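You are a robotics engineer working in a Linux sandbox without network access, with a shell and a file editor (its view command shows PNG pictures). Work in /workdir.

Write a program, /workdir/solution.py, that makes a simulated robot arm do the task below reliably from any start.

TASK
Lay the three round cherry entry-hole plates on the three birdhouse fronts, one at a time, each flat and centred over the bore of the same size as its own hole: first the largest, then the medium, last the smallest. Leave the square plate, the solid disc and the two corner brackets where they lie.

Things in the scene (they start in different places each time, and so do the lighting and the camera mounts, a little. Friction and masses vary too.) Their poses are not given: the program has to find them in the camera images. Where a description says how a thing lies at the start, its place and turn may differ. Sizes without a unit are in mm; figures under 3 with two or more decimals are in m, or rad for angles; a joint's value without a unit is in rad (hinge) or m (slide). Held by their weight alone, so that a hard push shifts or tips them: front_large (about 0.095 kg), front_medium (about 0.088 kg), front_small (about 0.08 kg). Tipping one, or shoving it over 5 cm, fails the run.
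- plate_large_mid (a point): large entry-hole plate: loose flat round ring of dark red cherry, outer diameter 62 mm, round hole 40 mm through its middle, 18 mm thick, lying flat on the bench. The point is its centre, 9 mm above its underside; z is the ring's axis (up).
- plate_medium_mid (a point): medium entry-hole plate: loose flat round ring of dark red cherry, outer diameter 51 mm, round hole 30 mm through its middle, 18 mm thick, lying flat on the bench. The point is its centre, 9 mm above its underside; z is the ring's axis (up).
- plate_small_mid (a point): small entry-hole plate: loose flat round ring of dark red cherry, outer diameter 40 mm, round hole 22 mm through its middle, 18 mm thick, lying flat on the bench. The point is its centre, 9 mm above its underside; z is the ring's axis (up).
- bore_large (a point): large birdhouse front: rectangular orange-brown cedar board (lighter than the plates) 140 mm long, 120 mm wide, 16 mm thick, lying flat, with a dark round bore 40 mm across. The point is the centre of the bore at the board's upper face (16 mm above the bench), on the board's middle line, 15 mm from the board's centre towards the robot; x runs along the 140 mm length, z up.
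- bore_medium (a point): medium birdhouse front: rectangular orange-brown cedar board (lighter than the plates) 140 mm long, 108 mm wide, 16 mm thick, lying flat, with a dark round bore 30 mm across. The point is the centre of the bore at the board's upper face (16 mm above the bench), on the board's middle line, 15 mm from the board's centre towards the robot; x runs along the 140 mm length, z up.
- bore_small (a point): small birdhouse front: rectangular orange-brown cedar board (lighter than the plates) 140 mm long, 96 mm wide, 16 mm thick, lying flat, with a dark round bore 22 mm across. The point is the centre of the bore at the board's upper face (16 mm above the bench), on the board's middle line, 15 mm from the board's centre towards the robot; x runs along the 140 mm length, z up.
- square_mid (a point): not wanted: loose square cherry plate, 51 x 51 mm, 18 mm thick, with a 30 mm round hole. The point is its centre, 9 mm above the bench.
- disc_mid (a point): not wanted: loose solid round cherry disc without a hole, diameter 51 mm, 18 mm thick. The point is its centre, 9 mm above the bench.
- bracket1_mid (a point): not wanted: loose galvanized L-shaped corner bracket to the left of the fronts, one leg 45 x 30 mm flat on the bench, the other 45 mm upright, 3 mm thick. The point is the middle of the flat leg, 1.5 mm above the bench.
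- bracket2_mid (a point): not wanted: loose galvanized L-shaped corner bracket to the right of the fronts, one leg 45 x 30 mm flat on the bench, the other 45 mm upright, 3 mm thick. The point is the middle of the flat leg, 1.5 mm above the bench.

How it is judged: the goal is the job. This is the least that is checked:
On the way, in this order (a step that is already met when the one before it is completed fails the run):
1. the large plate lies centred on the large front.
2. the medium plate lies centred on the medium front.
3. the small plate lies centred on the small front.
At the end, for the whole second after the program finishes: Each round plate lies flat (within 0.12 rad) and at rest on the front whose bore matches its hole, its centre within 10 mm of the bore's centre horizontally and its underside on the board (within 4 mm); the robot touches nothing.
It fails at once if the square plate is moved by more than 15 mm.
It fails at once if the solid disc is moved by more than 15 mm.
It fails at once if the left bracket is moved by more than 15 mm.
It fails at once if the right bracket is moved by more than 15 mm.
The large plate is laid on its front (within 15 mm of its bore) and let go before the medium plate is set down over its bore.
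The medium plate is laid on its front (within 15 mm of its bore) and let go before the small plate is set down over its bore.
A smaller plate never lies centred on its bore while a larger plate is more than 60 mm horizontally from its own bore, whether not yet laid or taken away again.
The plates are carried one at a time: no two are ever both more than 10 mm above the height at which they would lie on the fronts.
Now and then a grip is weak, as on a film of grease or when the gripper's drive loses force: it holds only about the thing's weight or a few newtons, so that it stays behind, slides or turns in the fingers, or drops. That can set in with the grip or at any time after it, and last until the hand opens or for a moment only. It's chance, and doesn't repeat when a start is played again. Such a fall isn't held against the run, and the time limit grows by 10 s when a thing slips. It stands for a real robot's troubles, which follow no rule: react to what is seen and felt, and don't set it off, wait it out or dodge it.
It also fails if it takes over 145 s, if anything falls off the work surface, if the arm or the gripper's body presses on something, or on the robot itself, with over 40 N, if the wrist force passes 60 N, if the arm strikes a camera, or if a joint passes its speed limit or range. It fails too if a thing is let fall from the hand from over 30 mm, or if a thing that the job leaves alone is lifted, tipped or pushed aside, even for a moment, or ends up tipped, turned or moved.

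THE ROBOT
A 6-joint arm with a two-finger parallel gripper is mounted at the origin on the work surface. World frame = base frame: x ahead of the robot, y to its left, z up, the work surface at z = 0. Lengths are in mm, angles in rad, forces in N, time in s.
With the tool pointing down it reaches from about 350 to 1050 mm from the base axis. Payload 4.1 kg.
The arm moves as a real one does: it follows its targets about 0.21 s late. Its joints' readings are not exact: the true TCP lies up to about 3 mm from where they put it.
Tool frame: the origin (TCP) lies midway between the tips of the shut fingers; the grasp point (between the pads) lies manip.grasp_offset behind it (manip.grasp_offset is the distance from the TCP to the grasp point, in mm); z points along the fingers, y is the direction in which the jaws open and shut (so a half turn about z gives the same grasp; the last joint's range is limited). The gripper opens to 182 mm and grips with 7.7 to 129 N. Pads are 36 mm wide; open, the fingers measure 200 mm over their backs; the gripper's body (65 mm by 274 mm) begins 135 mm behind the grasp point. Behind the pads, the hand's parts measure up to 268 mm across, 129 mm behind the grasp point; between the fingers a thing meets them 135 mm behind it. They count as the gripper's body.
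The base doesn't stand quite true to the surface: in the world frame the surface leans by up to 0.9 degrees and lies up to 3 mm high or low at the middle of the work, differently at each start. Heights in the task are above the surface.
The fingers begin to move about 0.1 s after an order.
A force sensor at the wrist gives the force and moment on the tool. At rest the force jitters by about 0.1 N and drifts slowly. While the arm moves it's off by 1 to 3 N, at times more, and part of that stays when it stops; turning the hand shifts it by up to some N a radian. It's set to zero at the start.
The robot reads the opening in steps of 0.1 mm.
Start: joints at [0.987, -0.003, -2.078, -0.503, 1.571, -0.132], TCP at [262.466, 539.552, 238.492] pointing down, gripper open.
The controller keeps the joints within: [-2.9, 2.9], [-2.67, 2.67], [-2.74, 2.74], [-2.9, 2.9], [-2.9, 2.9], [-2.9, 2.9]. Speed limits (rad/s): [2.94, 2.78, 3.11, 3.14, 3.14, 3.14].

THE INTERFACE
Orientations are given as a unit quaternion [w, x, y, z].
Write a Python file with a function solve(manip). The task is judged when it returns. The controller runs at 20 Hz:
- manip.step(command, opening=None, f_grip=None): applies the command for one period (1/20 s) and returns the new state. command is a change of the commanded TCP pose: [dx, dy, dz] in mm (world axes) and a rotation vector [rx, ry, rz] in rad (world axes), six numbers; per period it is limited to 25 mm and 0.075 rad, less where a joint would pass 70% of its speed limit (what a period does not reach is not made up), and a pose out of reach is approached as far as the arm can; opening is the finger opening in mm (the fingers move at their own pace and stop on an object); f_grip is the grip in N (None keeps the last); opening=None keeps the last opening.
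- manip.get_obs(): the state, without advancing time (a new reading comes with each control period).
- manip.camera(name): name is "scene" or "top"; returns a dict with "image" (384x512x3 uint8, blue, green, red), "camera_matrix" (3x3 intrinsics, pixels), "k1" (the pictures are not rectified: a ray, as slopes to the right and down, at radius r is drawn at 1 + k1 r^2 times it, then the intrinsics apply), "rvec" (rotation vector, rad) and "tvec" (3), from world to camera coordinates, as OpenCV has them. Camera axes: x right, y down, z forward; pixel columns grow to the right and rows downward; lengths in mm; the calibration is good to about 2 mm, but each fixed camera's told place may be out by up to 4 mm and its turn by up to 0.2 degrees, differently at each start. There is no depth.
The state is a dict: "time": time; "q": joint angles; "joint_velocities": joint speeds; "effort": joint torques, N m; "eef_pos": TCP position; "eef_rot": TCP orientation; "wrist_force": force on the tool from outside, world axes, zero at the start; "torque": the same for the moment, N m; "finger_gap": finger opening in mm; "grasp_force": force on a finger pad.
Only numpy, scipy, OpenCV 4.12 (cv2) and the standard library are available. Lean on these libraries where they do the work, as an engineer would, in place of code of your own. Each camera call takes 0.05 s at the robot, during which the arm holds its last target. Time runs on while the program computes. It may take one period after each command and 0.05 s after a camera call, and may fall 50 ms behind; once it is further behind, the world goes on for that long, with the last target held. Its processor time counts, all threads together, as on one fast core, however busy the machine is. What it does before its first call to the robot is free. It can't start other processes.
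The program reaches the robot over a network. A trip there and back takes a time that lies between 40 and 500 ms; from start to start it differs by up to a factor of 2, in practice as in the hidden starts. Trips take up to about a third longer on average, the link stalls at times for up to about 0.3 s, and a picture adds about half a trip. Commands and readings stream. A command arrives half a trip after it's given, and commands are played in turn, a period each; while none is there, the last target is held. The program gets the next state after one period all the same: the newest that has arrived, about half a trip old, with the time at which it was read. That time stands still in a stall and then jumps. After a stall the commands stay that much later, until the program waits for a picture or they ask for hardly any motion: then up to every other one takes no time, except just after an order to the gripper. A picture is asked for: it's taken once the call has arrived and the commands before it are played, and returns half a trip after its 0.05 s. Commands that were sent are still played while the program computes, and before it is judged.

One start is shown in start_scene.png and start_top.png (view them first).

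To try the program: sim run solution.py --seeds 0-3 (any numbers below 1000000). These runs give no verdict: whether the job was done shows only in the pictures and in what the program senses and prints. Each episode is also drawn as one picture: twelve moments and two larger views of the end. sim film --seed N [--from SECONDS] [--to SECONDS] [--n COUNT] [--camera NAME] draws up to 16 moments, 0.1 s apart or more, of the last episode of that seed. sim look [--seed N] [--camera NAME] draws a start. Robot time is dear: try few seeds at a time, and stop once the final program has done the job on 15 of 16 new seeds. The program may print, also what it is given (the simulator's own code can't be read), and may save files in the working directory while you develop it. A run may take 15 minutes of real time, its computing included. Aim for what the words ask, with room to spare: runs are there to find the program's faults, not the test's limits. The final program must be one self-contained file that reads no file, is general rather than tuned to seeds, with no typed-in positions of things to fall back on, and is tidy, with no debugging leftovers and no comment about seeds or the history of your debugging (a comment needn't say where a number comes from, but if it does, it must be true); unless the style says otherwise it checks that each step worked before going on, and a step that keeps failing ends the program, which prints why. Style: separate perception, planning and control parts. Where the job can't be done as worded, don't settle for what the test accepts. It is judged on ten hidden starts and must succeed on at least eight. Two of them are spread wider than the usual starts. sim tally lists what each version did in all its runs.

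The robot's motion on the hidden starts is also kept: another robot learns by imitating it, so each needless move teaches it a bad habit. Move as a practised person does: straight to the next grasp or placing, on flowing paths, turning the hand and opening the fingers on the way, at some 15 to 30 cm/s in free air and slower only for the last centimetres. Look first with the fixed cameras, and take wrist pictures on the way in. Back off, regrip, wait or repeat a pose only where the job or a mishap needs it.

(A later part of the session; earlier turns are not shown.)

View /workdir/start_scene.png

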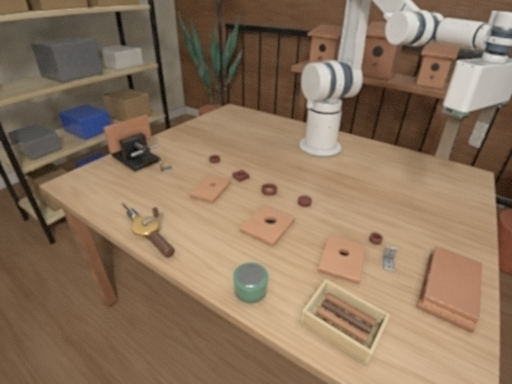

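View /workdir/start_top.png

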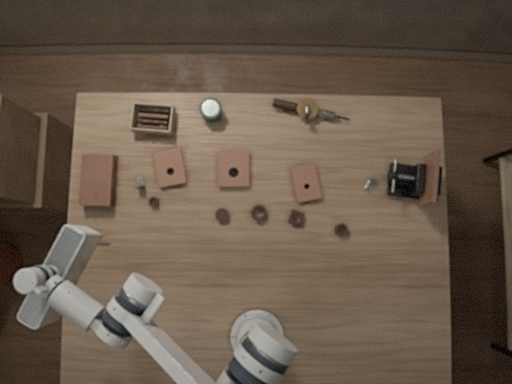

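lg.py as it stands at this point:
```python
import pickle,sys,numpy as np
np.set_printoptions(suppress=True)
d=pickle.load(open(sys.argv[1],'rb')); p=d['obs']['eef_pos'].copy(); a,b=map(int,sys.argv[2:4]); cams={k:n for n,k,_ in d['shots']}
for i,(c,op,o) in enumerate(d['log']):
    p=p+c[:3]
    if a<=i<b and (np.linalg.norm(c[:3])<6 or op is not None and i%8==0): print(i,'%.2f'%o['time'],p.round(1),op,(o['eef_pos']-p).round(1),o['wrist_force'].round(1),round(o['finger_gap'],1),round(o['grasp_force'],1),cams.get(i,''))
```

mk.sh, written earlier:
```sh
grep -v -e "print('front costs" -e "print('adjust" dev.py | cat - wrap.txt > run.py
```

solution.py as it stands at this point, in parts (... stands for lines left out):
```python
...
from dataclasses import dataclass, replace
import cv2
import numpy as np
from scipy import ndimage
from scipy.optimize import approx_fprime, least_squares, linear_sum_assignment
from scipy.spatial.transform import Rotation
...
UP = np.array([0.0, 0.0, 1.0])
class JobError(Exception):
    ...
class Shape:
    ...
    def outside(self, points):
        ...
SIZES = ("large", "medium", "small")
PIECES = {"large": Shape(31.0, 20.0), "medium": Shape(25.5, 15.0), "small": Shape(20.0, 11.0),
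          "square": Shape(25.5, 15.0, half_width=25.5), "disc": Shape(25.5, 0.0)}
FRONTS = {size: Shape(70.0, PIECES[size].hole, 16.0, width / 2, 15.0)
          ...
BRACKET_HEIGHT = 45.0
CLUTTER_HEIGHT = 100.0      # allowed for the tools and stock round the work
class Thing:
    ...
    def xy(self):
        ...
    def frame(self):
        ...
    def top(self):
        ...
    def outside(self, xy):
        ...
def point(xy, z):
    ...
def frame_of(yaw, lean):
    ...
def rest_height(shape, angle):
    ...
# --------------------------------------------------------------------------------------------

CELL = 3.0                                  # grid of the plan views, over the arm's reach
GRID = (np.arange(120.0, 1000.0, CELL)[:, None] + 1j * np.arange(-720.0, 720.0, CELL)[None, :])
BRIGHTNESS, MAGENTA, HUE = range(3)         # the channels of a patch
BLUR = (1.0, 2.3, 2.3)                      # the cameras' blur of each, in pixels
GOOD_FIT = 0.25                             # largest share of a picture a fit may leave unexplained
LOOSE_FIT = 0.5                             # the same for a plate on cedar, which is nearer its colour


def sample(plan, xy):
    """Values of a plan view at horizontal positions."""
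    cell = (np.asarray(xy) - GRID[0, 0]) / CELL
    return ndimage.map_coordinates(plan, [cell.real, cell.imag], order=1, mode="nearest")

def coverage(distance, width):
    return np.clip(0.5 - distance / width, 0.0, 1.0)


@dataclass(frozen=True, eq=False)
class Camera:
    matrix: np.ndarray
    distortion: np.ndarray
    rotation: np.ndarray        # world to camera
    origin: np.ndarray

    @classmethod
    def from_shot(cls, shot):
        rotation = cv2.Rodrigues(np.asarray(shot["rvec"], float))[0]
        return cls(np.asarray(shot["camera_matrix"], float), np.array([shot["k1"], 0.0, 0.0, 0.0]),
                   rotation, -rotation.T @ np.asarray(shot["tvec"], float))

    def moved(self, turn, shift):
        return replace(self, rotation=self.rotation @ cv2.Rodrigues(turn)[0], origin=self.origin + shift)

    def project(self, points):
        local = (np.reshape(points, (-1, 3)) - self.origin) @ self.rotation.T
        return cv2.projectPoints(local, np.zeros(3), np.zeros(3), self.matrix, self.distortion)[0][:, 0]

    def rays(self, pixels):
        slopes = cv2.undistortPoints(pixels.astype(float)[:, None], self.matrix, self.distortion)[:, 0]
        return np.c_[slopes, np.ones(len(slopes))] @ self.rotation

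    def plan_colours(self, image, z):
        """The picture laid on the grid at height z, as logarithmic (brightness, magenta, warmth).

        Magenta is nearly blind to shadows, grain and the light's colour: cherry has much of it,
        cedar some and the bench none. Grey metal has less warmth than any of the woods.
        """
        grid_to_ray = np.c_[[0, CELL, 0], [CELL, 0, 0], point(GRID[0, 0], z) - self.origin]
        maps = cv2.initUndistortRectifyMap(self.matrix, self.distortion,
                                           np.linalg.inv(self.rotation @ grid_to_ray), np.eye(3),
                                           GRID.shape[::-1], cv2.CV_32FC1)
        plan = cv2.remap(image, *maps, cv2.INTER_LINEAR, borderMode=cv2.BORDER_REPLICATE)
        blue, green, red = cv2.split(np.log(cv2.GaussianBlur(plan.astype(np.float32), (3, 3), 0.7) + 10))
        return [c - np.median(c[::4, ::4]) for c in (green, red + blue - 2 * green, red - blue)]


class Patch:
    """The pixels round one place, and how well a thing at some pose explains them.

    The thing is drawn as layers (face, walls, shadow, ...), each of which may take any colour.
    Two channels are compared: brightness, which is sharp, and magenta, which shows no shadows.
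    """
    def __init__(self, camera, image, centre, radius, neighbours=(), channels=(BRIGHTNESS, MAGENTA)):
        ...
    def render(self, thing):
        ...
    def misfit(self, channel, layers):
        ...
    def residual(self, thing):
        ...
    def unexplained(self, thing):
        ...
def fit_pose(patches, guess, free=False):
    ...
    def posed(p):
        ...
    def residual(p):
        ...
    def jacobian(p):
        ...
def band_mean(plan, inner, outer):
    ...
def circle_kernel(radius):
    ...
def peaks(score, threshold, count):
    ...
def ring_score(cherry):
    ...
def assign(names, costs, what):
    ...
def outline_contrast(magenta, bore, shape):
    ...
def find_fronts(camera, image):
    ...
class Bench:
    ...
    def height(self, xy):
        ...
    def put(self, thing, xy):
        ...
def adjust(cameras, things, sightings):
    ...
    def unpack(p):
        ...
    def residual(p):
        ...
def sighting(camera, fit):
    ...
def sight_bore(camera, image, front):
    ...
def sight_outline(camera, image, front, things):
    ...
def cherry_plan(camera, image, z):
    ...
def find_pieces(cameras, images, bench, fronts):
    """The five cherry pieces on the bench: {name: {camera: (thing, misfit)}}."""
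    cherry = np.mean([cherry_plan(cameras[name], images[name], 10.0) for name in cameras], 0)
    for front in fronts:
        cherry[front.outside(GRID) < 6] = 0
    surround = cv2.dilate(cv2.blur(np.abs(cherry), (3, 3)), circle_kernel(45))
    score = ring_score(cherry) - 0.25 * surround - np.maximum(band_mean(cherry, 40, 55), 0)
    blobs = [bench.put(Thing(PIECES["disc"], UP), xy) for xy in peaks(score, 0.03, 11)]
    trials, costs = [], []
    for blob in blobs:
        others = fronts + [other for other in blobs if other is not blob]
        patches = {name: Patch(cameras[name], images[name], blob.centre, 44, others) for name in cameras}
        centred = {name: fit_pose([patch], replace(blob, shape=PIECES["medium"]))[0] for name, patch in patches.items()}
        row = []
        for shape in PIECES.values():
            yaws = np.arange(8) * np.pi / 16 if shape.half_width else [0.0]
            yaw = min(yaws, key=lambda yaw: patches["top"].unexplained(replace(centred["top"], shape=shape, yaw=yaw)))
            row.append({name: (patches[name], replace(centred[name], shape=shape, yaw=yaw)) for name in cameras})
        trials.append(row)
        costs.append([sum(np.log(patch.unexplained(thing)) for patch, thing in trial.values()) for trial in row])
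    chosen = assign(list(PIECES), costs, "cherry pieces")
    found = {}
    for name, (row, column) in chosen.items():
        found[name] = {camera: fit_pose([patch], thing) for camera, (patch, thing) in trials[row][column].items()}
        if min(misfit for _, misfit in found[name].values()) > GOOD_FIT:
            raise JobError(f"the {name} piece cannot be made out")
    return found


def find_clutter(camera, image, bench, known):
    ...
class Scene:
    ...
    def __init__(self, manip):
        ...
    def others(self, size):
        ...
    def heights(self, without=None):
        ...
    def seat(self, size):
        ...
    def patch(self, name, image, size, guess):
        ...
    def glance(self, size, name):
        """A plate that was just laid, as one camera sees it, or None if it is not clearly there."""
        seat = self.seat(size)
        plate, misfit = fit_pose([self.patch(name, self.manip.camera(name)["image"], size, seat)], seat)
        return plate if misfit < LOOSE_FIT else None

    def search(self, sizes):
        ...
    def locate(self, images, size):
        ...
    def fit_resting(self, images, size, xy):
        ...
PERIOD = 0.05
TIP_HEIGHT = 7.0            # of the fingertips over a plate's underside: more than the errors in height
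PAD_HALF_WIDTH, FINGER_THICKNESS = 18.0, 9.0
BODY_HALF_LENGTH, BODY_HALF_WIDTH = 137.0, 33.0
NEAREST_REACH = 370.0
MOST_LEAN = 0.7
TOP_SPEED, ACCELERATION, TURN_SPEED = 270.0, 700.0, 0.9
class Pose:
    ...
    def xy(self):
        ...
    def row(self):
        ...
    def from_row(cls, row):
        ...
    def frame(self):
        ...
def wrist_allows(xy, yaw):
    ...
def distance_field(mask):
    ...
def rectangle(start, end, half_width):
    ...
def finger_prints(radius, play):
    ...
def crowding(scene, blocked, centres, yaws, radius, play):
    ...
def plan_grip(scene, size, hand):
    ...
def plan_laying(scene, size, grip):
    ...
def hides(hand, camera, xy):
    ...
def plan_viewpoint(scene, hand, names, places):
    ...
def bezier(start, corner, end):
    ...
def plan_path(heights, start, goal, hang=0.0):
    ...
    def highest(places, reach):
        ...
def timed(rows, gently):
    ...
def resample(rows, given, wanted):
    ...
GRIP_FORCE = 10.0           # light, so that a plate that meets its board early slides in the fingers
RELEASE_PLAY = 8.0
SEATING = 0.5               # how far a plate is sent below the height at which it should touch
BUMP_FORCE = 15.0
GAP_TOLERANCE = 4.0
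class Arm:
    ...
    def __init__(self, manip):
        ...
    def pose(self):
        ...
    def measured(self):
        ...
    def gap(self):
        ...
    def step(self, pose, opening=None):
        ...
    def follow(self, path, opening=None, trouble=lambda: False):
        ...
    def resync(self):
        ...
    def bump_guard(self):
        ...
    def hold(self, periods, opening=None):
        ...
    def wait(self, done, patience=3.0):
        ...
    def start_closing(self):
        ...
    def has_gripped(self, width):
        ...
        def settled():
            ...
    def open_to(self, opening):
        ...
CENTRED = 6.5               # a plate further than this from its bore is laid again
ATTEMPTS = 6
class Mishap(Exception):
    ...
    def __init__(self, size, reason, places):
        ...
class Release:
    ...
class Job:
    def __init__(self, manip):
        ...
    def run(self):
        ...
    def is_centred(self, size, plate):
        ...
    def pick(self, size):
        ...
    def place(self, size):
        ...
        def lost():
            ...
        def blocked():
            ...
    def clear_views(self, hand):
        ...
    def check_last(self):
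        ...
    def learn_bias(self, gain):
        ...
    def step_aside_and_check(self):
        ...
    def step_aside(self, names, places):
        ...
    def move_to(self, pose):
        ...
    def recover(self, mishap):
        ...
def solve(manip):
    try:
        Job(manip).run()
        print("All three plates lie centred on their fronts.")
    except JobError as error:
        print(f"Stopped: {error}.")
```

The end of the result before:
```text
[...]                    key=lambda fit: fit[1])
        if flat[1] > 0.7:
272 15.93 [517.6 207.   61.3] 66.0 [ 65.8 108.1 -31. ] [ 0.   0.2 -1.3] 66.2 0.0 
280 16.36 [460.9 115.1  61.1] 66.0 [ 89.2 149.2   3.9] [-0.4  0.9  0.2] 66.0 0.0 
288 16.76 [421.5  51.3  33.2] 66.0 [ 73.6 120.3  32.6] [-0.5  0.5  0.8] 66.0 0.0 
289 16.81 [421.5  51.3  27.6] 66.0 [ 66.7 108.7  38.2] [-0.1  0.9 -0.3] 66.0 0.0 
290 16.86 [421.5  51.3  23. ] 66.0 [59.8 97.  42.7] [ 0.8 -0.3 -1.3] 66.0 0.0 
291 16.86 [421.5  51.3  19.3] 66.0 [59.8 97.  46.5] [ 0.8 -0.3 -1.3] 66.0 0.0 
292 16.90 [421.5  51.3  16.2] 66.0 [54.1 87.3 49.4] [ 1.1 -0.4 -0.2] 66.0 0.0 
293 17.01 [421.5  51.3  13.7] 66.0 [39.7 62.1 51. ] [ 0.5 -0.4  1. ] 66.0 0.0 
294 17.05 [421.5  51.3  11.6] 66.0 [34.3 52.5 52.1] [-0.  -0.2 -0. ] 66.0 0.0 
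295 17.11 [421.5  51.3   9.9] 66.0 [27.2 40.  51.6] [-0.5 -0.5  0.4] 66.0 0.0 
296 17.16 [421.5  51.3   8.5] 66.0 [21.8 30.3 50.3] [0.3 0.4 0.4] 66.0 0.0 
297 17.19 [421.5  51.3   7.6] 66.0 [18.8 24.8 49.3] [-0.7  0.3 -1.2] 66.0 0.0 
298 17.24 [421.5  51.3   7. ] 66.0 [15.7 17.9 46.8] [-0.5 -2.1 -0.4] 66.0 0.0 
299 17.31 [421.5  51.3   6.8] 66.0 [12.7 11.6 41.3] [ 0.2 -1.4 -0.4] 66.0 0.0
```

```bash
cd /workdir; python3 - <<'E'
s=open('dev.py').read()
def rep(a,b):
    global s
    assert s.count(a)==1,(a,s.count(a)); s=s.replace(a,b)
rep('''LOOSE_FIT = 0.5                             # the same for a plate on cedar, which is nearer its colour
''','''SEARCH_FIT = 0.4                            # the same for a lost plate, in both pictures
GLANCE_FIT = 0.5                            # and for a laid one, in one picture, on cedar near its own colour
''')
rep("return plate if misfit < LOOSE_FIT","return plate if misfit < GLANCE_FIT"); s=s.replace("LOOSE_FIT","SEARCH_FIT")
rep('''    Two channels are compared: brightness, which is sharp, and magenta, which shows no shadows.
''','''    The channels are brightness, which is sharp, magenta, which hardly shows shadows, and hue
    (logarithmic magenta), for outlines that do not show in brightness.
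''')
rep("    blobs = [bench.put(Thing(PIECES[\"disc\"], UP), xy)","    blobs = [bench.put(Thing(PIECES[\"disc\"], np.zeros(3)), xy)")
rep('''        Job(manip).run()
        print("All three plates lie centred on their fronts.")
''','''        job = Job(manip)
        job.run()
        misses = (f"{size} {abs(job.scene.pieces[size].xy - job.scene.fronts[size].xy):.1f} mm" for size in SIZES)
        print(f"All three plates are laid; seen off their bores by: {', '.join(misses)}.")
''')
open('dev.py','w').write(s)
E
grep -v '#DBG' dev.py > solution.py; python3 lg.py logs/1799220179_6279.pkl 303 325; sed -n '520,$p' solution.py; sim run solution.py --seeds 200-203
```

```text
303 18.13 [421.5  51.3   6.8] None [1.2 0.5 1.6] [-0.4  0.9  3.2] 39.0 12.0 top
304 18.18 [421.5  51.3   7.7] None [1.2 0.4 0.7] [-0.5  1.1  5.1] 39.0 12.0 
305 18.24 [421.5  51.3  10.3] None [ 1.3  0.4 -1.9] [-0.9  1.5  7.4] 39.0 12.0 
306 18.28 [421.5  51.3  14.7] None [ 1.2  0.4 -6.4] [0.2 0.3 1. ] 38.9 5.0 
322 19.09 [494.2 -69.1  70.4] None [-72.7 110.3 -27.5] [-1.1  1.1 -0.5] 1.9 0.0 
323 19.14 [493.5 -69.4  70.9] None [-67.6 104.6 -22.1] [-1.1 -0.4 -0.7] 0.7 0.0 
324 19.19 [491.4 -70.3  72.2] None [-59.9  97.6 -18. ] [-1.4 -0.1  0.1] 0.5 0.0 
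        flat = min((fit_pose(patches, Thing(shape, point(xy, level + shape.thickness / 2))) for level in levels),
                   key=lambda fit: fit[1])
        if flat[1] > 0.7:
            return flat
        guesses = [Thing(shape, point(flat[0].xy, level + rest_height(shape, angle)), lean=angle * np.exp(1j * heading))
                   for level in levels for angle in (0.4, np.pi / 2) for heading in np.arange(8) * np.pi / 4]
        guesses.sort(key=lambda guess: sum(patch.unexplained(guess) for patch in patches))
        plate, _ = min((fit_pose(patches, guess, free=True) for guess in guesses[:2]), key=lambda fit: fit[1])
        lowest = ground + rest_height(shape, abs(plate.lean))
        plate = replace(plate, centre=point(plate.xy, max(plate.centre[2], lowest)))
        misfit = np.mean([patch.unexplained(plate) for patch in patches])
        no_room = any(thing.top > flat[0].centre[2] and thing.outside(flat[0].xy) < shape.radius - 2.5
                      for thing in self.others(size))
        return (plate, misfit) if abs(plate.lean) > 0.2 and misfit < (1.3 if no_room else 0.8) * flat[1] else flat


# --------------------------------------------------------------------------------------------
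# Planning
# --------------------------------------------------------------------------------------------

PERIOD = 0.05
TIP_HEIGHT = 7.0            # of the fingertips over a plate's underside: more than the errors in height
PAD_HALF_WIDTH, FINGER_THICKNESS = 18.0, 9.0
BODY_HALF_LENGTH, BODY_HALF_WIDTH = 137.0, 33.0
NEAREST_REACH = 370.0
MOST_LEAN = 0.7
TOP_SPEED, ACCELERATION, TURN_SPEED = 270.0, 700.0, 0.9


@dataclass(frozen=True, eq=False)
class Pose:
    """The TCP's place; yaw is the direction in which the jaws open, lean as for a Thing."""
    position: np.ndarray
    yaw: float
    lean: complex = 0j

    @property
    def xy(self):
        return complex(*self.position[:2])

    @property
    def row(self):
        return np.r_[self.position, self.yaw, self.lean.real, self.lean.imag]

    @classmethod
    def from_row(cls, row):
        return cls(row[:3], row[3], complex(*row[4:]))

    @property
    def frame(self):
        """Columns: along the jaws' travel, across the pads, and from the tips up the fingers."""
        return frame_of(self.yaw, self.lean)


def wrist_allows(xy, yaw):
    """Whether the last joint stays well within its range; it is at zero with the jaws across the arm."""
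    return np.abs(yaw + np.pi / 2 - np.angle(xy)) < 2.3


def distance_field(mask):
    """A plan of the distance to the masked cells, negative inside them."""
    outside, inside = (cv2.distanceTransform(m.astype(np.uint8), cv2.DIST_L2, 3) for m in (~mask, mask))
    return np.clip(CELL * np.where(mask, 0.5 - inside, outside - 0.5), -100.0, 100.0)


def rectangle(start, end, half_width):
    return (np.linspace(start, end, 6)[:, None] + 1j * np.linspace(-half_width, half_width, 7)).ravel()


def finger_prints(radius, play):
    """Points covering both fingers' ends and the way they close, the jaws opening along the real axis."""
    finger = rectangle(radius + 3, radius + play + FINGER_THICKNESS, PAD_HALF_WIDTH)
    return np.r_[finger, -finger]


def crowding(scene, blocked, centres, yaws, radius, play):
    """The cost of having the fingers near blocked cells and the body over clutter, and the fingers' room."""
    turn = np.exp(1j * yaws)[:, None]
    room = sample(blocked, centres[:, None] + finger_prints(radius, play) * turn).min(1)
    body = rectangle(-BODY_HALF_LENGTH - 15, BODY_HALF_LENGTH + 15, BODY_HALF_WIDTH + 15)
    over = sample(scene.clutter, centres[:, None] + body * turn) > BRACKET_HEIGHT
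    return np.maximum(14 - room, 0) ** 2 / 25 + 10 * over.mean(1), room


def plan_grip(scene, size, hand):
    """The pose and opening for taking a plate across its rim: clear of its neighbours, with little turning."""
    plate = scene.pieces[size]
    heading = np.exp(1j * np.angle(plate.lean))
    overhung = plate.xy + heading * rectangle(60, 220, BODY_HALF_LENGTH)
    cramped = np.any(sample(scene.clutter, overhung) > BRACKET_HEIGHT)
    lean = heading * min(abs(plate.lean), MOST_LEAN / 2 if cramped else MOST_LEAN)
    axis = frame_of(0.0, lean)[:, 2]
    tips = plate.centre + (TIP_HEIGHT - plate.shape.thickness / 2) * axis
    middle = complex(*tips[:2])
    tip_plane = tips[2] - ((GRID - middle) * complex(*axis[:2]).conjugate()).real / axis[2]
    blocked = distance_field(scene.heights(without=size) > tip_plane - 3)

    turns, offsets = (a.ravel() for a in np.meshgrid(np.radians(np.arange(-180, 180, 5)), [0, -4, 4, -8, 8]))
    yaws = hand.yaw + turns
    centres = middle + offsets * 1j * np.exp(1j * yaws)
    options = []
    for play in (13.0, 10.0, 7.0):
        cost, room = crowding(scene, blocked, centres, yaws, plate.shape.radius, play)
        cost += 0.4 * np.abs(turns) + np.abs(offsets) / 6 + (14 - play) ** 2 / 25
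        cost += 30 * np.abs((lean * np.exp(-1j * yaws)).real)
        cost[~(wrist_allows(middle, yaws) & wrist_allows(scene.fronts[size].xy, yaws))] = np.inf
        best = cost.argmin()
        options.append((cost[best], room[best], play, yaws[best], offsets[best]))
    _, room, play, yaw, offset = min(options)
    if room < -2 and not lean:
        raise JobError(f"there is no room for the fingers beside the {size} plate")
    return Pose(tips + offset * frame_of(yaw, lean)[:, 1], yaw, lean), 2 * (plate.shape.radius + play)


def plan_laying(scene, size, grip):
    """The upright pose that sets a plate taken at this grip on its bore; the hand turns only if it must."""
    plate, front = scene.pieces[size], scene.fronts[size]
    held = (plate.centre - grip.position) @ grip.frame      # the jaws centre it, so held[0] goes
    turns = np.radians(np.arange(-90, 95, 5))
    yaws = grip.yaw + turns
    centres = front.xy - held[1] * 1j * np.exp(1j * yaws)
    blocked = distance_field(scene.heights(without=size) > front.top + TIP_HEIGHT - 3)
    cost = crowding(scene, blocked, centres, yaws, plate.shape.radius, RELEASE_PLAY)[0] + np.abs(turns)
    best = np.where(wrist_allows(front.xy, yaws), cost, np.inf).argmin()
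    height = front.top + rest_height(plate.shape, abs(plate.lean - grip.lean)) - held[2] - SEATING
    return Pose(point(centres[best], height), yaws[best])


def hides(hand, camera, xy):
    """Whether the arm, taken as a chain of balls, would come between a camera and a plate at xy."""
    jaws, inward = hand.frame[:, 0], -point(hand.xy / abs(hand.xy), 0.0)
    wrist, elbow = hand.position + 430 * UP, point(0.15 * hand.xy, 1050.0)
    balls = [(hand.position + z * UP + side * jaws, 22) for z in (10, 45, 80, 115) for side in (-40, 40)]
    balls += [(hand.position + z * UP + side * jaws, 50) for z in (175, 235, 295) for side in (-105, -35, 35, 105)]
    balls += [(hand.position + 360 * UP, 60), (wrist, 70), (wrist + 100 * inward, 90)]
    balls += [(centre, 130) for centre in np.linspace(wrist + 200 * inward, elbow, 5)]
    target = point(xy, 25.0)
    ray = (camera.origin - target) / np.linalg.norm(camera.origin - target)
    centres, radii = map(np.array, zip(*balls))
    return bool(np.any(np.linalg.norm(np.cross(centres - target, ray), axis=1) < radii + 30))


def plan_viewpoint(scene, hand, names, places):
    """The nearest raised pose from which the named cameras see these places, or None."""
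    steps = np.r_[0, np.outer(np.arange(40, 480, 40), np.exp(1j * np.arange(16) * np.pi / 8)).ravel()]
    for xy in hand.xy + steps:
        pose = Pose(point(xy, scene.bench.level + CLUTTER_HEIGHT + 20), hand.yaw)
        if (NEAREST_REACH + 30 < abs(xy) < 850 and abs(np.angle(xy)) < 1.1 and wrist_allows(xy, hand.yaw)
                and not any(hides(pose, scene.cameras[name], place) for name in names for place in places)):
            return pose
    return None


def bezier(start, corner, end):
    t = np.linspace(0, 1, 40)[:, None]
    return (1 - t) ** 2 * start + 2 * t * (1 - t) * corner + t ** 2 * end


def plan_path(heights, start, goal, hang=0.0):
    """Rows of poses, one a period, that rise, cross and come down in one curve; also the first row clear
    of the start's surroundings. hang is how far a carried plate reaches below the fingertips."""
    def highest(places, reach):
        around = np.r_[0, np.outer(np.arange(9, reach, 9), np.exp(1j * np.arange(32) * np.pi / 16)).ravel()]
        return sample(heights, np.add.outer(places, around)).max() + hang

    span = abs(goal.xy - start.xy)
    ends = []
    for pose, settling in ((start, 0), (goal, 10 if hang else 20)):     # the lagging arm needs a straight run
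        near, z = highest(pose.xy, 70) + 3, pose.position[2]
        ends.append(z if z > near + 30 else max(near, z + 12) + settling)
    low = [end > pose.position[2] for end, pose in zip(ends, (start, goal))]
    cruise = max([highest(np.linspace(start.xy, goal.xy, 40), 60) + 20] + [z + 25 for z, l in zip(ends, low) if l])
    leave, arrive = point(start.xy, ends[0]), point(goal.xy, ends[1])
    first, last = (point(pose.xy, max(cruise, z)) for pose, z in zip((start, goal), ends))
    bend = (last - first) * min(0.5, 90 / (span + 1e-6))
    arch = np.vstack([bezier(leave, first, first + bend), np.linspace(first + bend, last - bend, 40),
                      bezier(last - bend, last, arrive)])

    share = np.r_[0, np.cumsum(np.linalg.norm(np.diff(arch, axis=0), axis=1) + 1e-6)]
    share /= share[-1]
    reach = np.linalg.norm(arch[:, :2], axis=1)
    across = np.linalg.norm(arch[:, :2] - leave[:2], axis=1) / (span + 1e-6)
    bow = max(min(NEAREST_REACH, reach[0], reach[-1]) - reach.min(), 0.0) * np.sin(np.pi * across)
    arch[:, :2] *= (1 + bow / reach)[:, None]
    attitude = start.row[3:] + np.outer(share ** 2 * (3 - 2 * share), goal.row[3:] - start.row[3:])
    rows = timed(np.vstack([start.row, np.hstack([arch, attitude]), goal.row]), gently=low[1])
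    return rows, int(np.argmax(rows[:, 2] >= ends[0] - 0.5))


def timed(rows, gently):
    """Resample a path once a period, within the limits of speed and acceleration."""
    scale = np.r_[1, 1, 1, [TOP_SPEED / TURN_SPEED / 2] * 3]
    length = np.r_[0, np.cumsum(np.linalg.norm(np.diff(rows * scale, axis=0), axis=1) + 1e-6)]
    s = np.linspace(0, length[-1], max(int(length[-1]), 8))
    step = s[1]
    rows = resample(rows, length, s)
    tangent = ndimage.uniform_filter1d(np.gradient(rows, step, axis=0), 7, axis=0)
    curvature = np.linalg.norm(np.gradient(tangent[:, :3], step, axis=0), axis=1)
    speed = np.minimum(TOP_SPEED, np.sqrt(1.5 * ACCELERATION / (curvature + 1e-6)))
    speed = np.minimum(speed, TURN_SPEED / (np.linalg.norm(tangent[:, 3:], axis=1) + 1e-6))
    if gently:
        speed = np.minimum(speed, 20 + 3 * (s[-1] - s))
    speed[[0, -1]] = 0
    gain = 2 * ACCELERATION * s
    squared = np.minimum(np.minimum.accumulate(speed ** 2 - gain) + gain,
                         np.minimum.accumulate((speed ** 2 + gain)[::-1])[::-1] - gain)
    speed = np.sqrt(np.maximum(squared, 1e-6))
    times = np.r_[0, np.cumsum(2 * step / (speed[1:] + speed[:-1]))]
    return resample(rows, times, np.arange(1, times[-1] / PERIOD + 1) * PERIOD)


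def resample(rows, given, wanted):
    return np.column_stack([np.interp(wanted, given, column) for column in rows.T])


# --------------------------------------------------------------------------------------------
# Control
# --------------------------------------------------------------------------------------------

GRIP_FORCE = 10.0           # light, so that a plate that meets its board early slides in the fingers
RELEASE_PLAY = 8.0
SEATING = 0.5               # how far a plate is sent below the height at which it should touch
BUMP_FORCE = 15.0
GAP_TOLERANCE = 4.0


class Arm:
    """Streams poses and finger orders. Poses are in the cameras' frame; bias takes them to the arm's."""

    def __init__(self, manip):
        self.manip = manip
        self.state = manip.get_obs()
        tool = Rotation.from_quat(self.state["eef_rot"], scalar_first=True).as_matrix()
        self.sent = Pose(np.array(self.state["eef_pos"], float), np.arctan2(tool[1, 1], tool[0, 1]))
        self.bias = np.zeros(3)

    @property
    def pose(self):
        return replace(self.sent, position=self.sent.position - self.bias)

    @property
    def measured(self):
        """Where the joints' readings last put the TCP."""
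        return complex(*(self.state["eef_pos"] - self.bias)[:2])

    @property
    def gap(self):
        return self.state["finger_gap"]

    def step(self, pose, opening=None):
        pose = replace(pose, position=pose.position + self.bias)
        turn = Rotation.from_matrix(pose.frame @ self.sent.frame.T).as_rotvec()
        self.state = self.manip.step(np.r_[pose.position - self.sent.position, turn], opening, GRIP_FORCE)
        self.sent = pose

    def follow(self, path, opening=None, trouble=lambda: False):
        """Play a path, setting the opening once clear. If trouble() arises, pull up and return False."""
        rows, clear = path
        for i, row in enumerate(rows):
            self.step(Pose.from_row(row), opening if i >= clear else None)
            if trouble():
                braking = resample(rows, np.arange(len(rows)), i + np.cumsum([0.75, 0.5, 0.25]))
                rise = np.clip(self.state["eef_pos"][2] + 10 - row[2], 5, 45)
                braking[:, 2] = row[2] + rise * np.array([0.4, 0.8, 1.0])
                for pose in map(Pose.from_row, braking):
                    self.step(pose)
                return False
        return True

    def resync(self):
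        """At rest, take the target from the readings if the arm could not follow all that was sent."""
        self.state = self.manip.get_obs()
        if np.linalg.norm(self.state["eef_pos"] - self.sent.position) > 6:
            self.sent = replace(self.sent, position=np.array(self.state["eef_pos"], float))

    def bump_guard(self):
        """A test for whether the hand has been pushed upward since now."""
        resting = self.state["wrist_force"][2]
        return lambda: self.state["wrist_force"][2] - resting > BUMP_FORCE

    def hold(self, periods, opening=None):
        for _ in range(periods):
            self.step(self.pose, opening)

    def wait(self, done, patience=3.0):
        for _ in range(int(patience / PERIOD)):
            if done():
                return True
            self.hold(1)
        return False

    def start_closing(self):
        self.hold(2)                        # the arm lags its target by more than the fingers do
        self.hold(1, opening=0.0)

    def has_gripped(self, width):
        """Wait for the closing fingers to stop, and tell whether they did so on something this wide."""
        readings = {}

        def settled():
            readings[self.state["time"]] = self.gap
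            recent = list(readings.values())[-3:]
            pressing = self.state["grasp_force"] > GRIP_FORCE / 2
            still = len(recent) == 3 and np.ptp(recent) < 0.3
            return self.gap < width - GAP_TOLERANCE or (self.gap < width + GAP_TOLERANCE and (pressing or still))

        return self.wait(settled) and abs(self.gap - width) < GAP_TOLERANCE

    def open_to(self, opening):
        self.hold(1, opening)
        self.hold(2)
        if not self.wait(lambda: self.gap > opening - 1.5 * RELEASE_PLAY):
            raise JobError("the fingers do not open")


# --------------------------------------------------------------------------------------------
# The job
# --------------------------------------------------------------------------------------------

CENTRED = 6.5               # a plate further than this from its bore is laid again
ATTEMPTS = 6


class Mishap(Exception):
    """A step went wrong, and plates have to be looked for near these places."""

    def __init__(self, size, reason, places):
        super().__init__(f"Looking for the {size} plate: {reason}.")
        self.sizes, self.places = [size], places


@dataclass(frozen=True)
class Release:
    """A plate that was let go but has not been seen since."""
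    size: str
    xy: complex                 # where the arm's readings put the hand
    jaws: complex               # the direction along which the jaws had centred the plate


class Job:
    def __init__(self, manip):
        self.arm = Arm(manip)
        self.home = self.arm.pose
        self.scene = Scene(manip)
        self.attempts = dict.fromkeys(SIZES, 0)
        self.unchecked = None

    def run(self):
        while True:
            waiting = [size for size in SIZES if not self.is_centred(size, self.scene.pieces[size])]
            if not waiting and not self.unchecked:
                return
            try:
                if waiting:
                    self.pick(waiting[0])
                    self.place(waiting[0])
                else:
                    self.step_aside_and_check()
            except Mishap as mishap:
                print(mishap)
                self.recover(mishap)

    def is_centred(self, size, plate):
        return not plate.lean and np.linalg.norm(plate.centre - self.scene.seat(size).centre) < CENTRED

    def pick(self, size):
        """Take hold of a plate. The last one laid is checked while the fingers close."""
        arm, scene = self.arm, self.scene
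        self.attempts[size] += 1
        if self.attempts[size] > ATTEMPTS:
            raise JobError(f"the {size} plate is still not laid after {ATTEMPTS} attempts")
        grip, opening = plan_grip(scene, size, arm.pose)
        if self.unchecked and not self.clear_views(grip):
            self.step_aside_and_check()
        if not arm.follow(plan_path(scene.heights(), arm.pose, grip), opening, arm.bump_guard()):
            raise Mishap(size, "the fingers met something on the way down", [grip.xy])
        arm.start_closing()
        try:
            if self.unchecked:
                self.check_last()
            if not arm.has_gripped(2 * PIECES[size].radius):
                raise Mishap(size, "the fingers did not close on its rim", [grip.xy])
        except Mishap as mishap:
            arm.open_to(opening)
            if size not in mishap.sizes:    # the fingers may have moved this one as well
                mishap.sizes.insert(0, size)
                mishap.places.append(grip.xy)
            raise

    def place(self, size):
        """Carry the plate in the hand to its bore, set it down and let go."""
        arm, scene = self.arm, self.scene
        width = 2 * PIECES[size].radius
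        laying = plan_laying(scene, size, replace(arm.pose, position=point(arm.measured, arm.pose.position[2])))
        hang = laying.position[2] - scene.fronts[size].top
        rows, clear = plan_path(scene.heights(without=size), arm.pose, laying, hang)
        rows = np.vstack([rows] + [laying.row] * 3)         # let the arm arrive
        bumped, held_at = arm.bump_guard(), [arm.measured]

        def lost():
            if arm.gap > width - GAP_TOLERANCE:
                held_at.append(arm.measured)
            return arm.gap < 0.6 * width

        def blocked():
            return bumped() and abs(arm.measured - laying.xy) > 20

        if not arm.follow((rows, clear), trouble=lambda: lost() or blocked()):
            if not lost():
                raise JobError(f"the {size} plate met something on its way")
            raise Mishap(size, "it slipped from the fingers", [held_at[-1], arm.measured])
        arm.open_to(width + 2 * RELEASE_PLAY)
        scene.pieces[size] = scene.seat(size)
        self.unchecked = Release(size, arm.measured, np.exp(1j * laying.yaw))

    def clear_views(self, hand):
        """The cameras that see the last plate laid, with the hand at this pose."""
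        return [name for name, camera in self.scene.cameras.items() if not hides(hand, camera, self.unchecked.xy)]

    def check_last(self):
        size = self.unchecked.size
        for name in self.clear_views(self.arm.pose):
            plate = self.scene.glance(size, name)
            if plate and self.is_centred(size, plate):
                self.scene.pieces[size] = plate
                self.learn_bias(0.5)
                return
        raise Mishap(size, "it is not seen centred on its bore", [self.unchecked.xy])

    def learn_bias(self, gain):
        """Along the jaws a plate is laid just where the hand is, which shows how arm and cameras differ."""
        release, self.unchecked = self.unchecked, None
        plate = self.scene.pieces[release.size]
        miss = plate.xy - release.xy
        if abs(miss) < 15 and not plate.lean:
            self.arm.bias -= point(gain * (miss / release.jaws).real * release.jaws, 0.0)

    def step_aside_and_check(self):
        self.step_aside(["scene"], [self.unchecked.xy])
        self.check_last()

    def step_aside(self, names, places):
        self.move_to(plan_viewpoint(self.scene, self.arm.pose, names, places) or self.home)

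    def move_to(self, pose):
        if np.linalg.norm(pose.position - self.arm.pose.position) > 1:
            self.arm.follow(plan_path(self.scene.heights(), self.arm.pose, pose))
            self.arm.hold(4)

    def recover(self, mishap):
        """Get out of the cameras' way and find the plates again."""
        self.step_aside(list(self.scene.cameras), mishap.places)
        if not self.scene.search(mishap.sizes):
            self.move_to(self.home)
            if not self.scene.search(mishap.sizes):
                raise JobError(f"the {' or the '.join(mishap.sizes)} plate cannot be found")
        self.arm.resync()
        if self.unchecked and self.unchecked.size in mishap.sizes:
            self.learn_bias(0.7)


def solve(manip):
    try:
        job = Job(manip)
        job.run()
        misses = (f"{size} {abs(job.scene.pieces[size].xy - job.scene.fronts[size].xy):.1f} mm" for size in SIZES)
        print(f"All three plates are laid; seen off their bores by: {', '.join(misses)}.")
    except JobError as error:
        print(f"Stopped: {error}.")
seed 200: ran (23.9 s, 0.68 s of it while the program computed)
  peaks (forces smoothed over 0.04 s; joint_speed as a share of its limit): {'wrist_N': 15.98, 'joint_speed': 0.22}
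  printed:
    All three plates are laid; seen off their bores by: large 1.6 mm, medium 2.5 mm, small 3.2 mm.
seed 201: ran (31.08 s, 0.53 s of it while the program computed)
  peaks (forces smoothed over 0.04 s; joint_speed as a share of its limit): {'wrist_N': 19.02, 'joint_speed': 0.24}
  printed:
    Looking for the small plate: it slipped from the fingers.
    All three plates are laid; seen off their bores by: large 2.4 mm, medium 3.3 mm, small 2.7 mm.
seed 202: ran (22.67 s, 0.84 s of it while the program computed)
  peaks (forces smoothed over 0.04 s; joint_speed as a share of its limit): {'wrist_N': 6.84, 'joint_speed': 0.22}
  printed:
    All three plates are laid; seen off their bores by: large 2.4 mm, medium 1.9 mm, small 2.7 mm.
seed 203: ran (28.57 s, 0.89 s of it while the program computed)
  peaks (forces smoothed over 0.04 s; joint_speed as a share of its limit): {'wrist_N': 15.36, 'joint_speed': 0.26}
  printed:
    Looking for the medium plate: it is not seen centred on its bore.
    All three plates are laid; seen off their bores by: large 4.5 mm, medium 2.6 mm, small 1.8 mm.
seed 200 drawn, picture: /workdir/pics/film_21_200.png
seed 201 drawn, picture: /workdir/pics/film_21_201.png
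seed 202 drawn, picture: /workdir/pics/film_21_202.png
seed 203 drawn, picture: /workdir/pics/film_21_203.png
4 run
```

View /workdir/pics/film_21_203.png

View /workdir/pics/film_21_201.png

```bash
cd /workdir; sh mk.sh; sim run run.py --seeds 203
```

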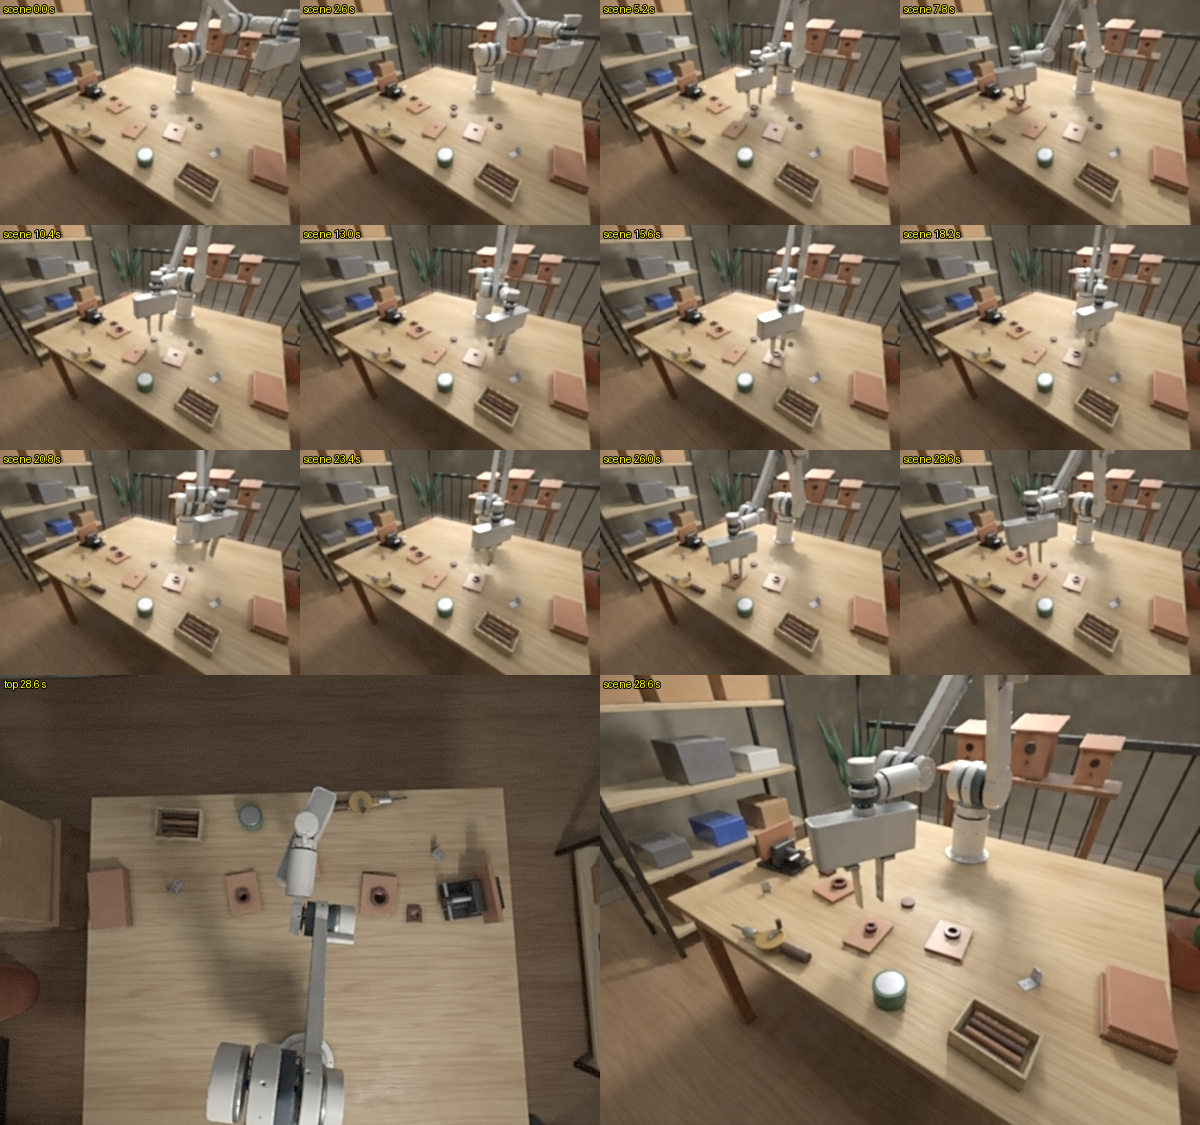

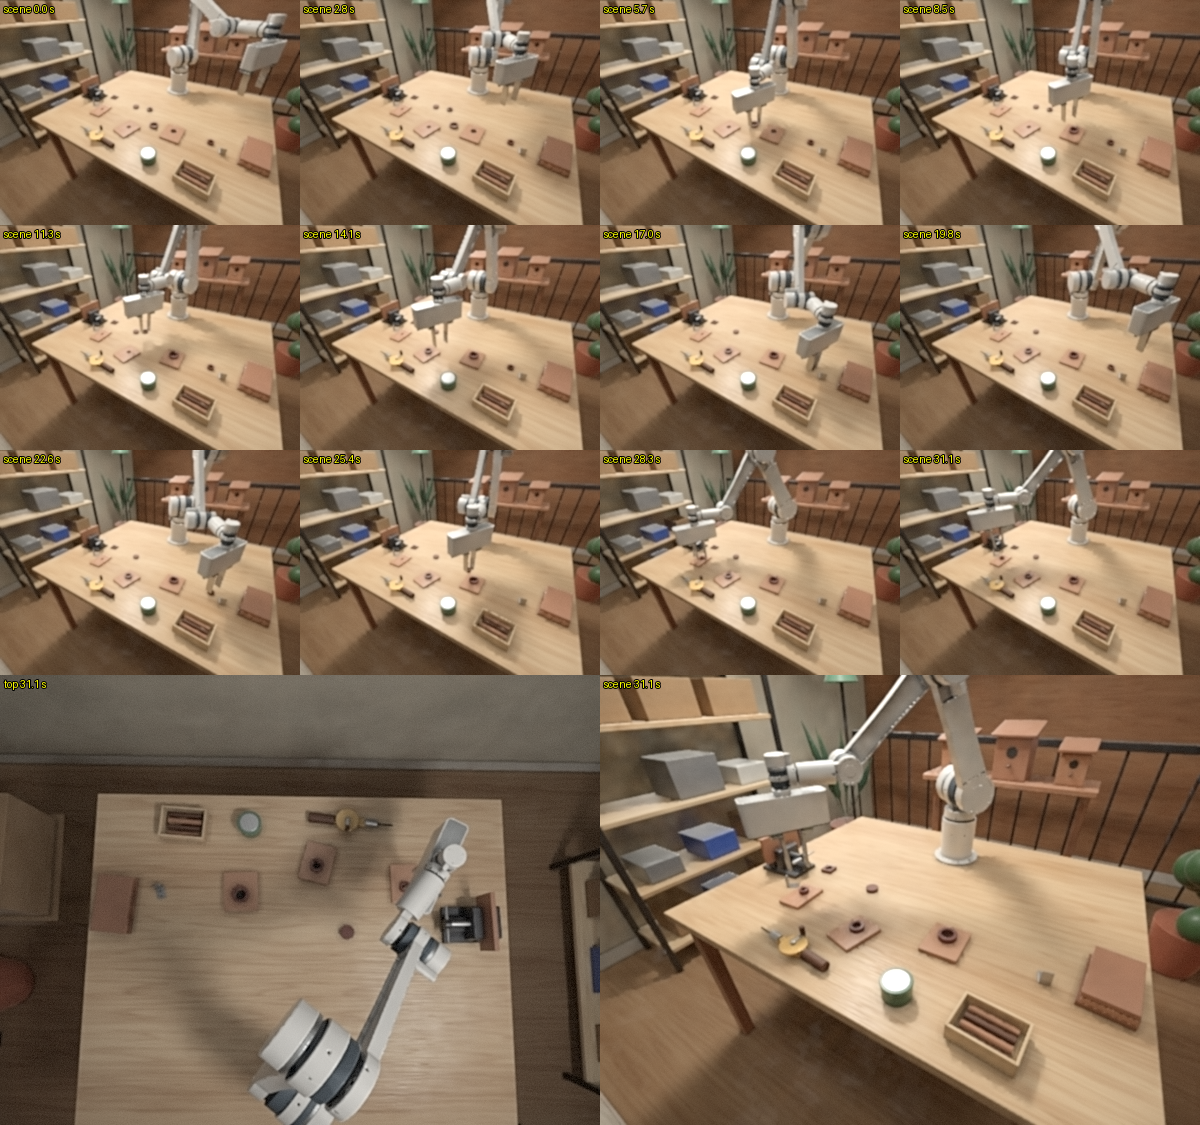

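```text
seed 203: ran (32.61 s, 0.67 s of it while the program computed)
  peaks (forces smoothed over 0.04 s; joint_speed as a share of its limit): {'wrist_N': 14.87, 'joint_speed': 0.26}
  printed:
    margins {'large': ((420-57j), 1.84, 0.174), 'medium': ((447+300j), 1.9, 0.077), 'small': ((402+228j), 2.21, 0.073), 'square': ((489-402j), 1.84, 0.094), 'disc': ((495-9j), 2.21, 0.069)}
    grip large [417.6 -55.9   9.3] [ 0.04 33.32 13.   -0.45  0.  ]
    grip medium [445.  298.7   8.2] [ 0.04 33.45 13.   -0.45  0.  ]
    glance large top (4.4-0.8j) 0.176
    grip small [403.4 227.6   8.4] [ 4.000e-02  5.668e+01  1.300e+01 -4.500e-01  0.000e+00]
    glance medium scene (1.6+3j) 0.552
    Looking for the medium plate: it is not seen centred on its bore.
      rest (403+228j) [402.8 228.4   8.4] 0.087 [401.5 228.1   8.6] (-0-0j) 0.09
    search small [402.8 228.4   8.4] 0j 0.087
      rest (568+197j) [569.4 199.3  24.5] 0.342 [570.  199.5  21.8] (0.15+0.13j) 0.359
      rest (573+204j) [569.9 199.9  24.5] 0.288 [569.6 199.5  24.9] (0.1+0.05j) 0.278
    search medium [569.9 199.9  24.5] 0j 0.288
    grip small [402.8 228.4   8.4] [ 4.00e-02  5.71e+01  1.30e+01 -4.50e-01  0.00e+00]
    glance small scene (1.7-0.7j) 0.121
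    DONE 26.9 {'large': 1, 'medium': 1, 'small': 2} [-1.4  0.7  0. ]
    final large [((4.2-1.1j), 0.17), ((2.2-3.2j), 0.22), ((3.5-1.9j), 0.21)]
    final medium [((0.8+3.4j), 0.17), ((0.8+2.6j), 0.62), ((0.7+2.8j), 0.4)]
    final small [((4.9+1.8j), 0.24), ((1.2-1.1j), 0.11), ((3.2+0.6j), 0.19)]
    /workdir/logs/1799221494_20789.pkl
seed 203 drawn, picture: /workdir/pics/film_22_203.png
1 run
```

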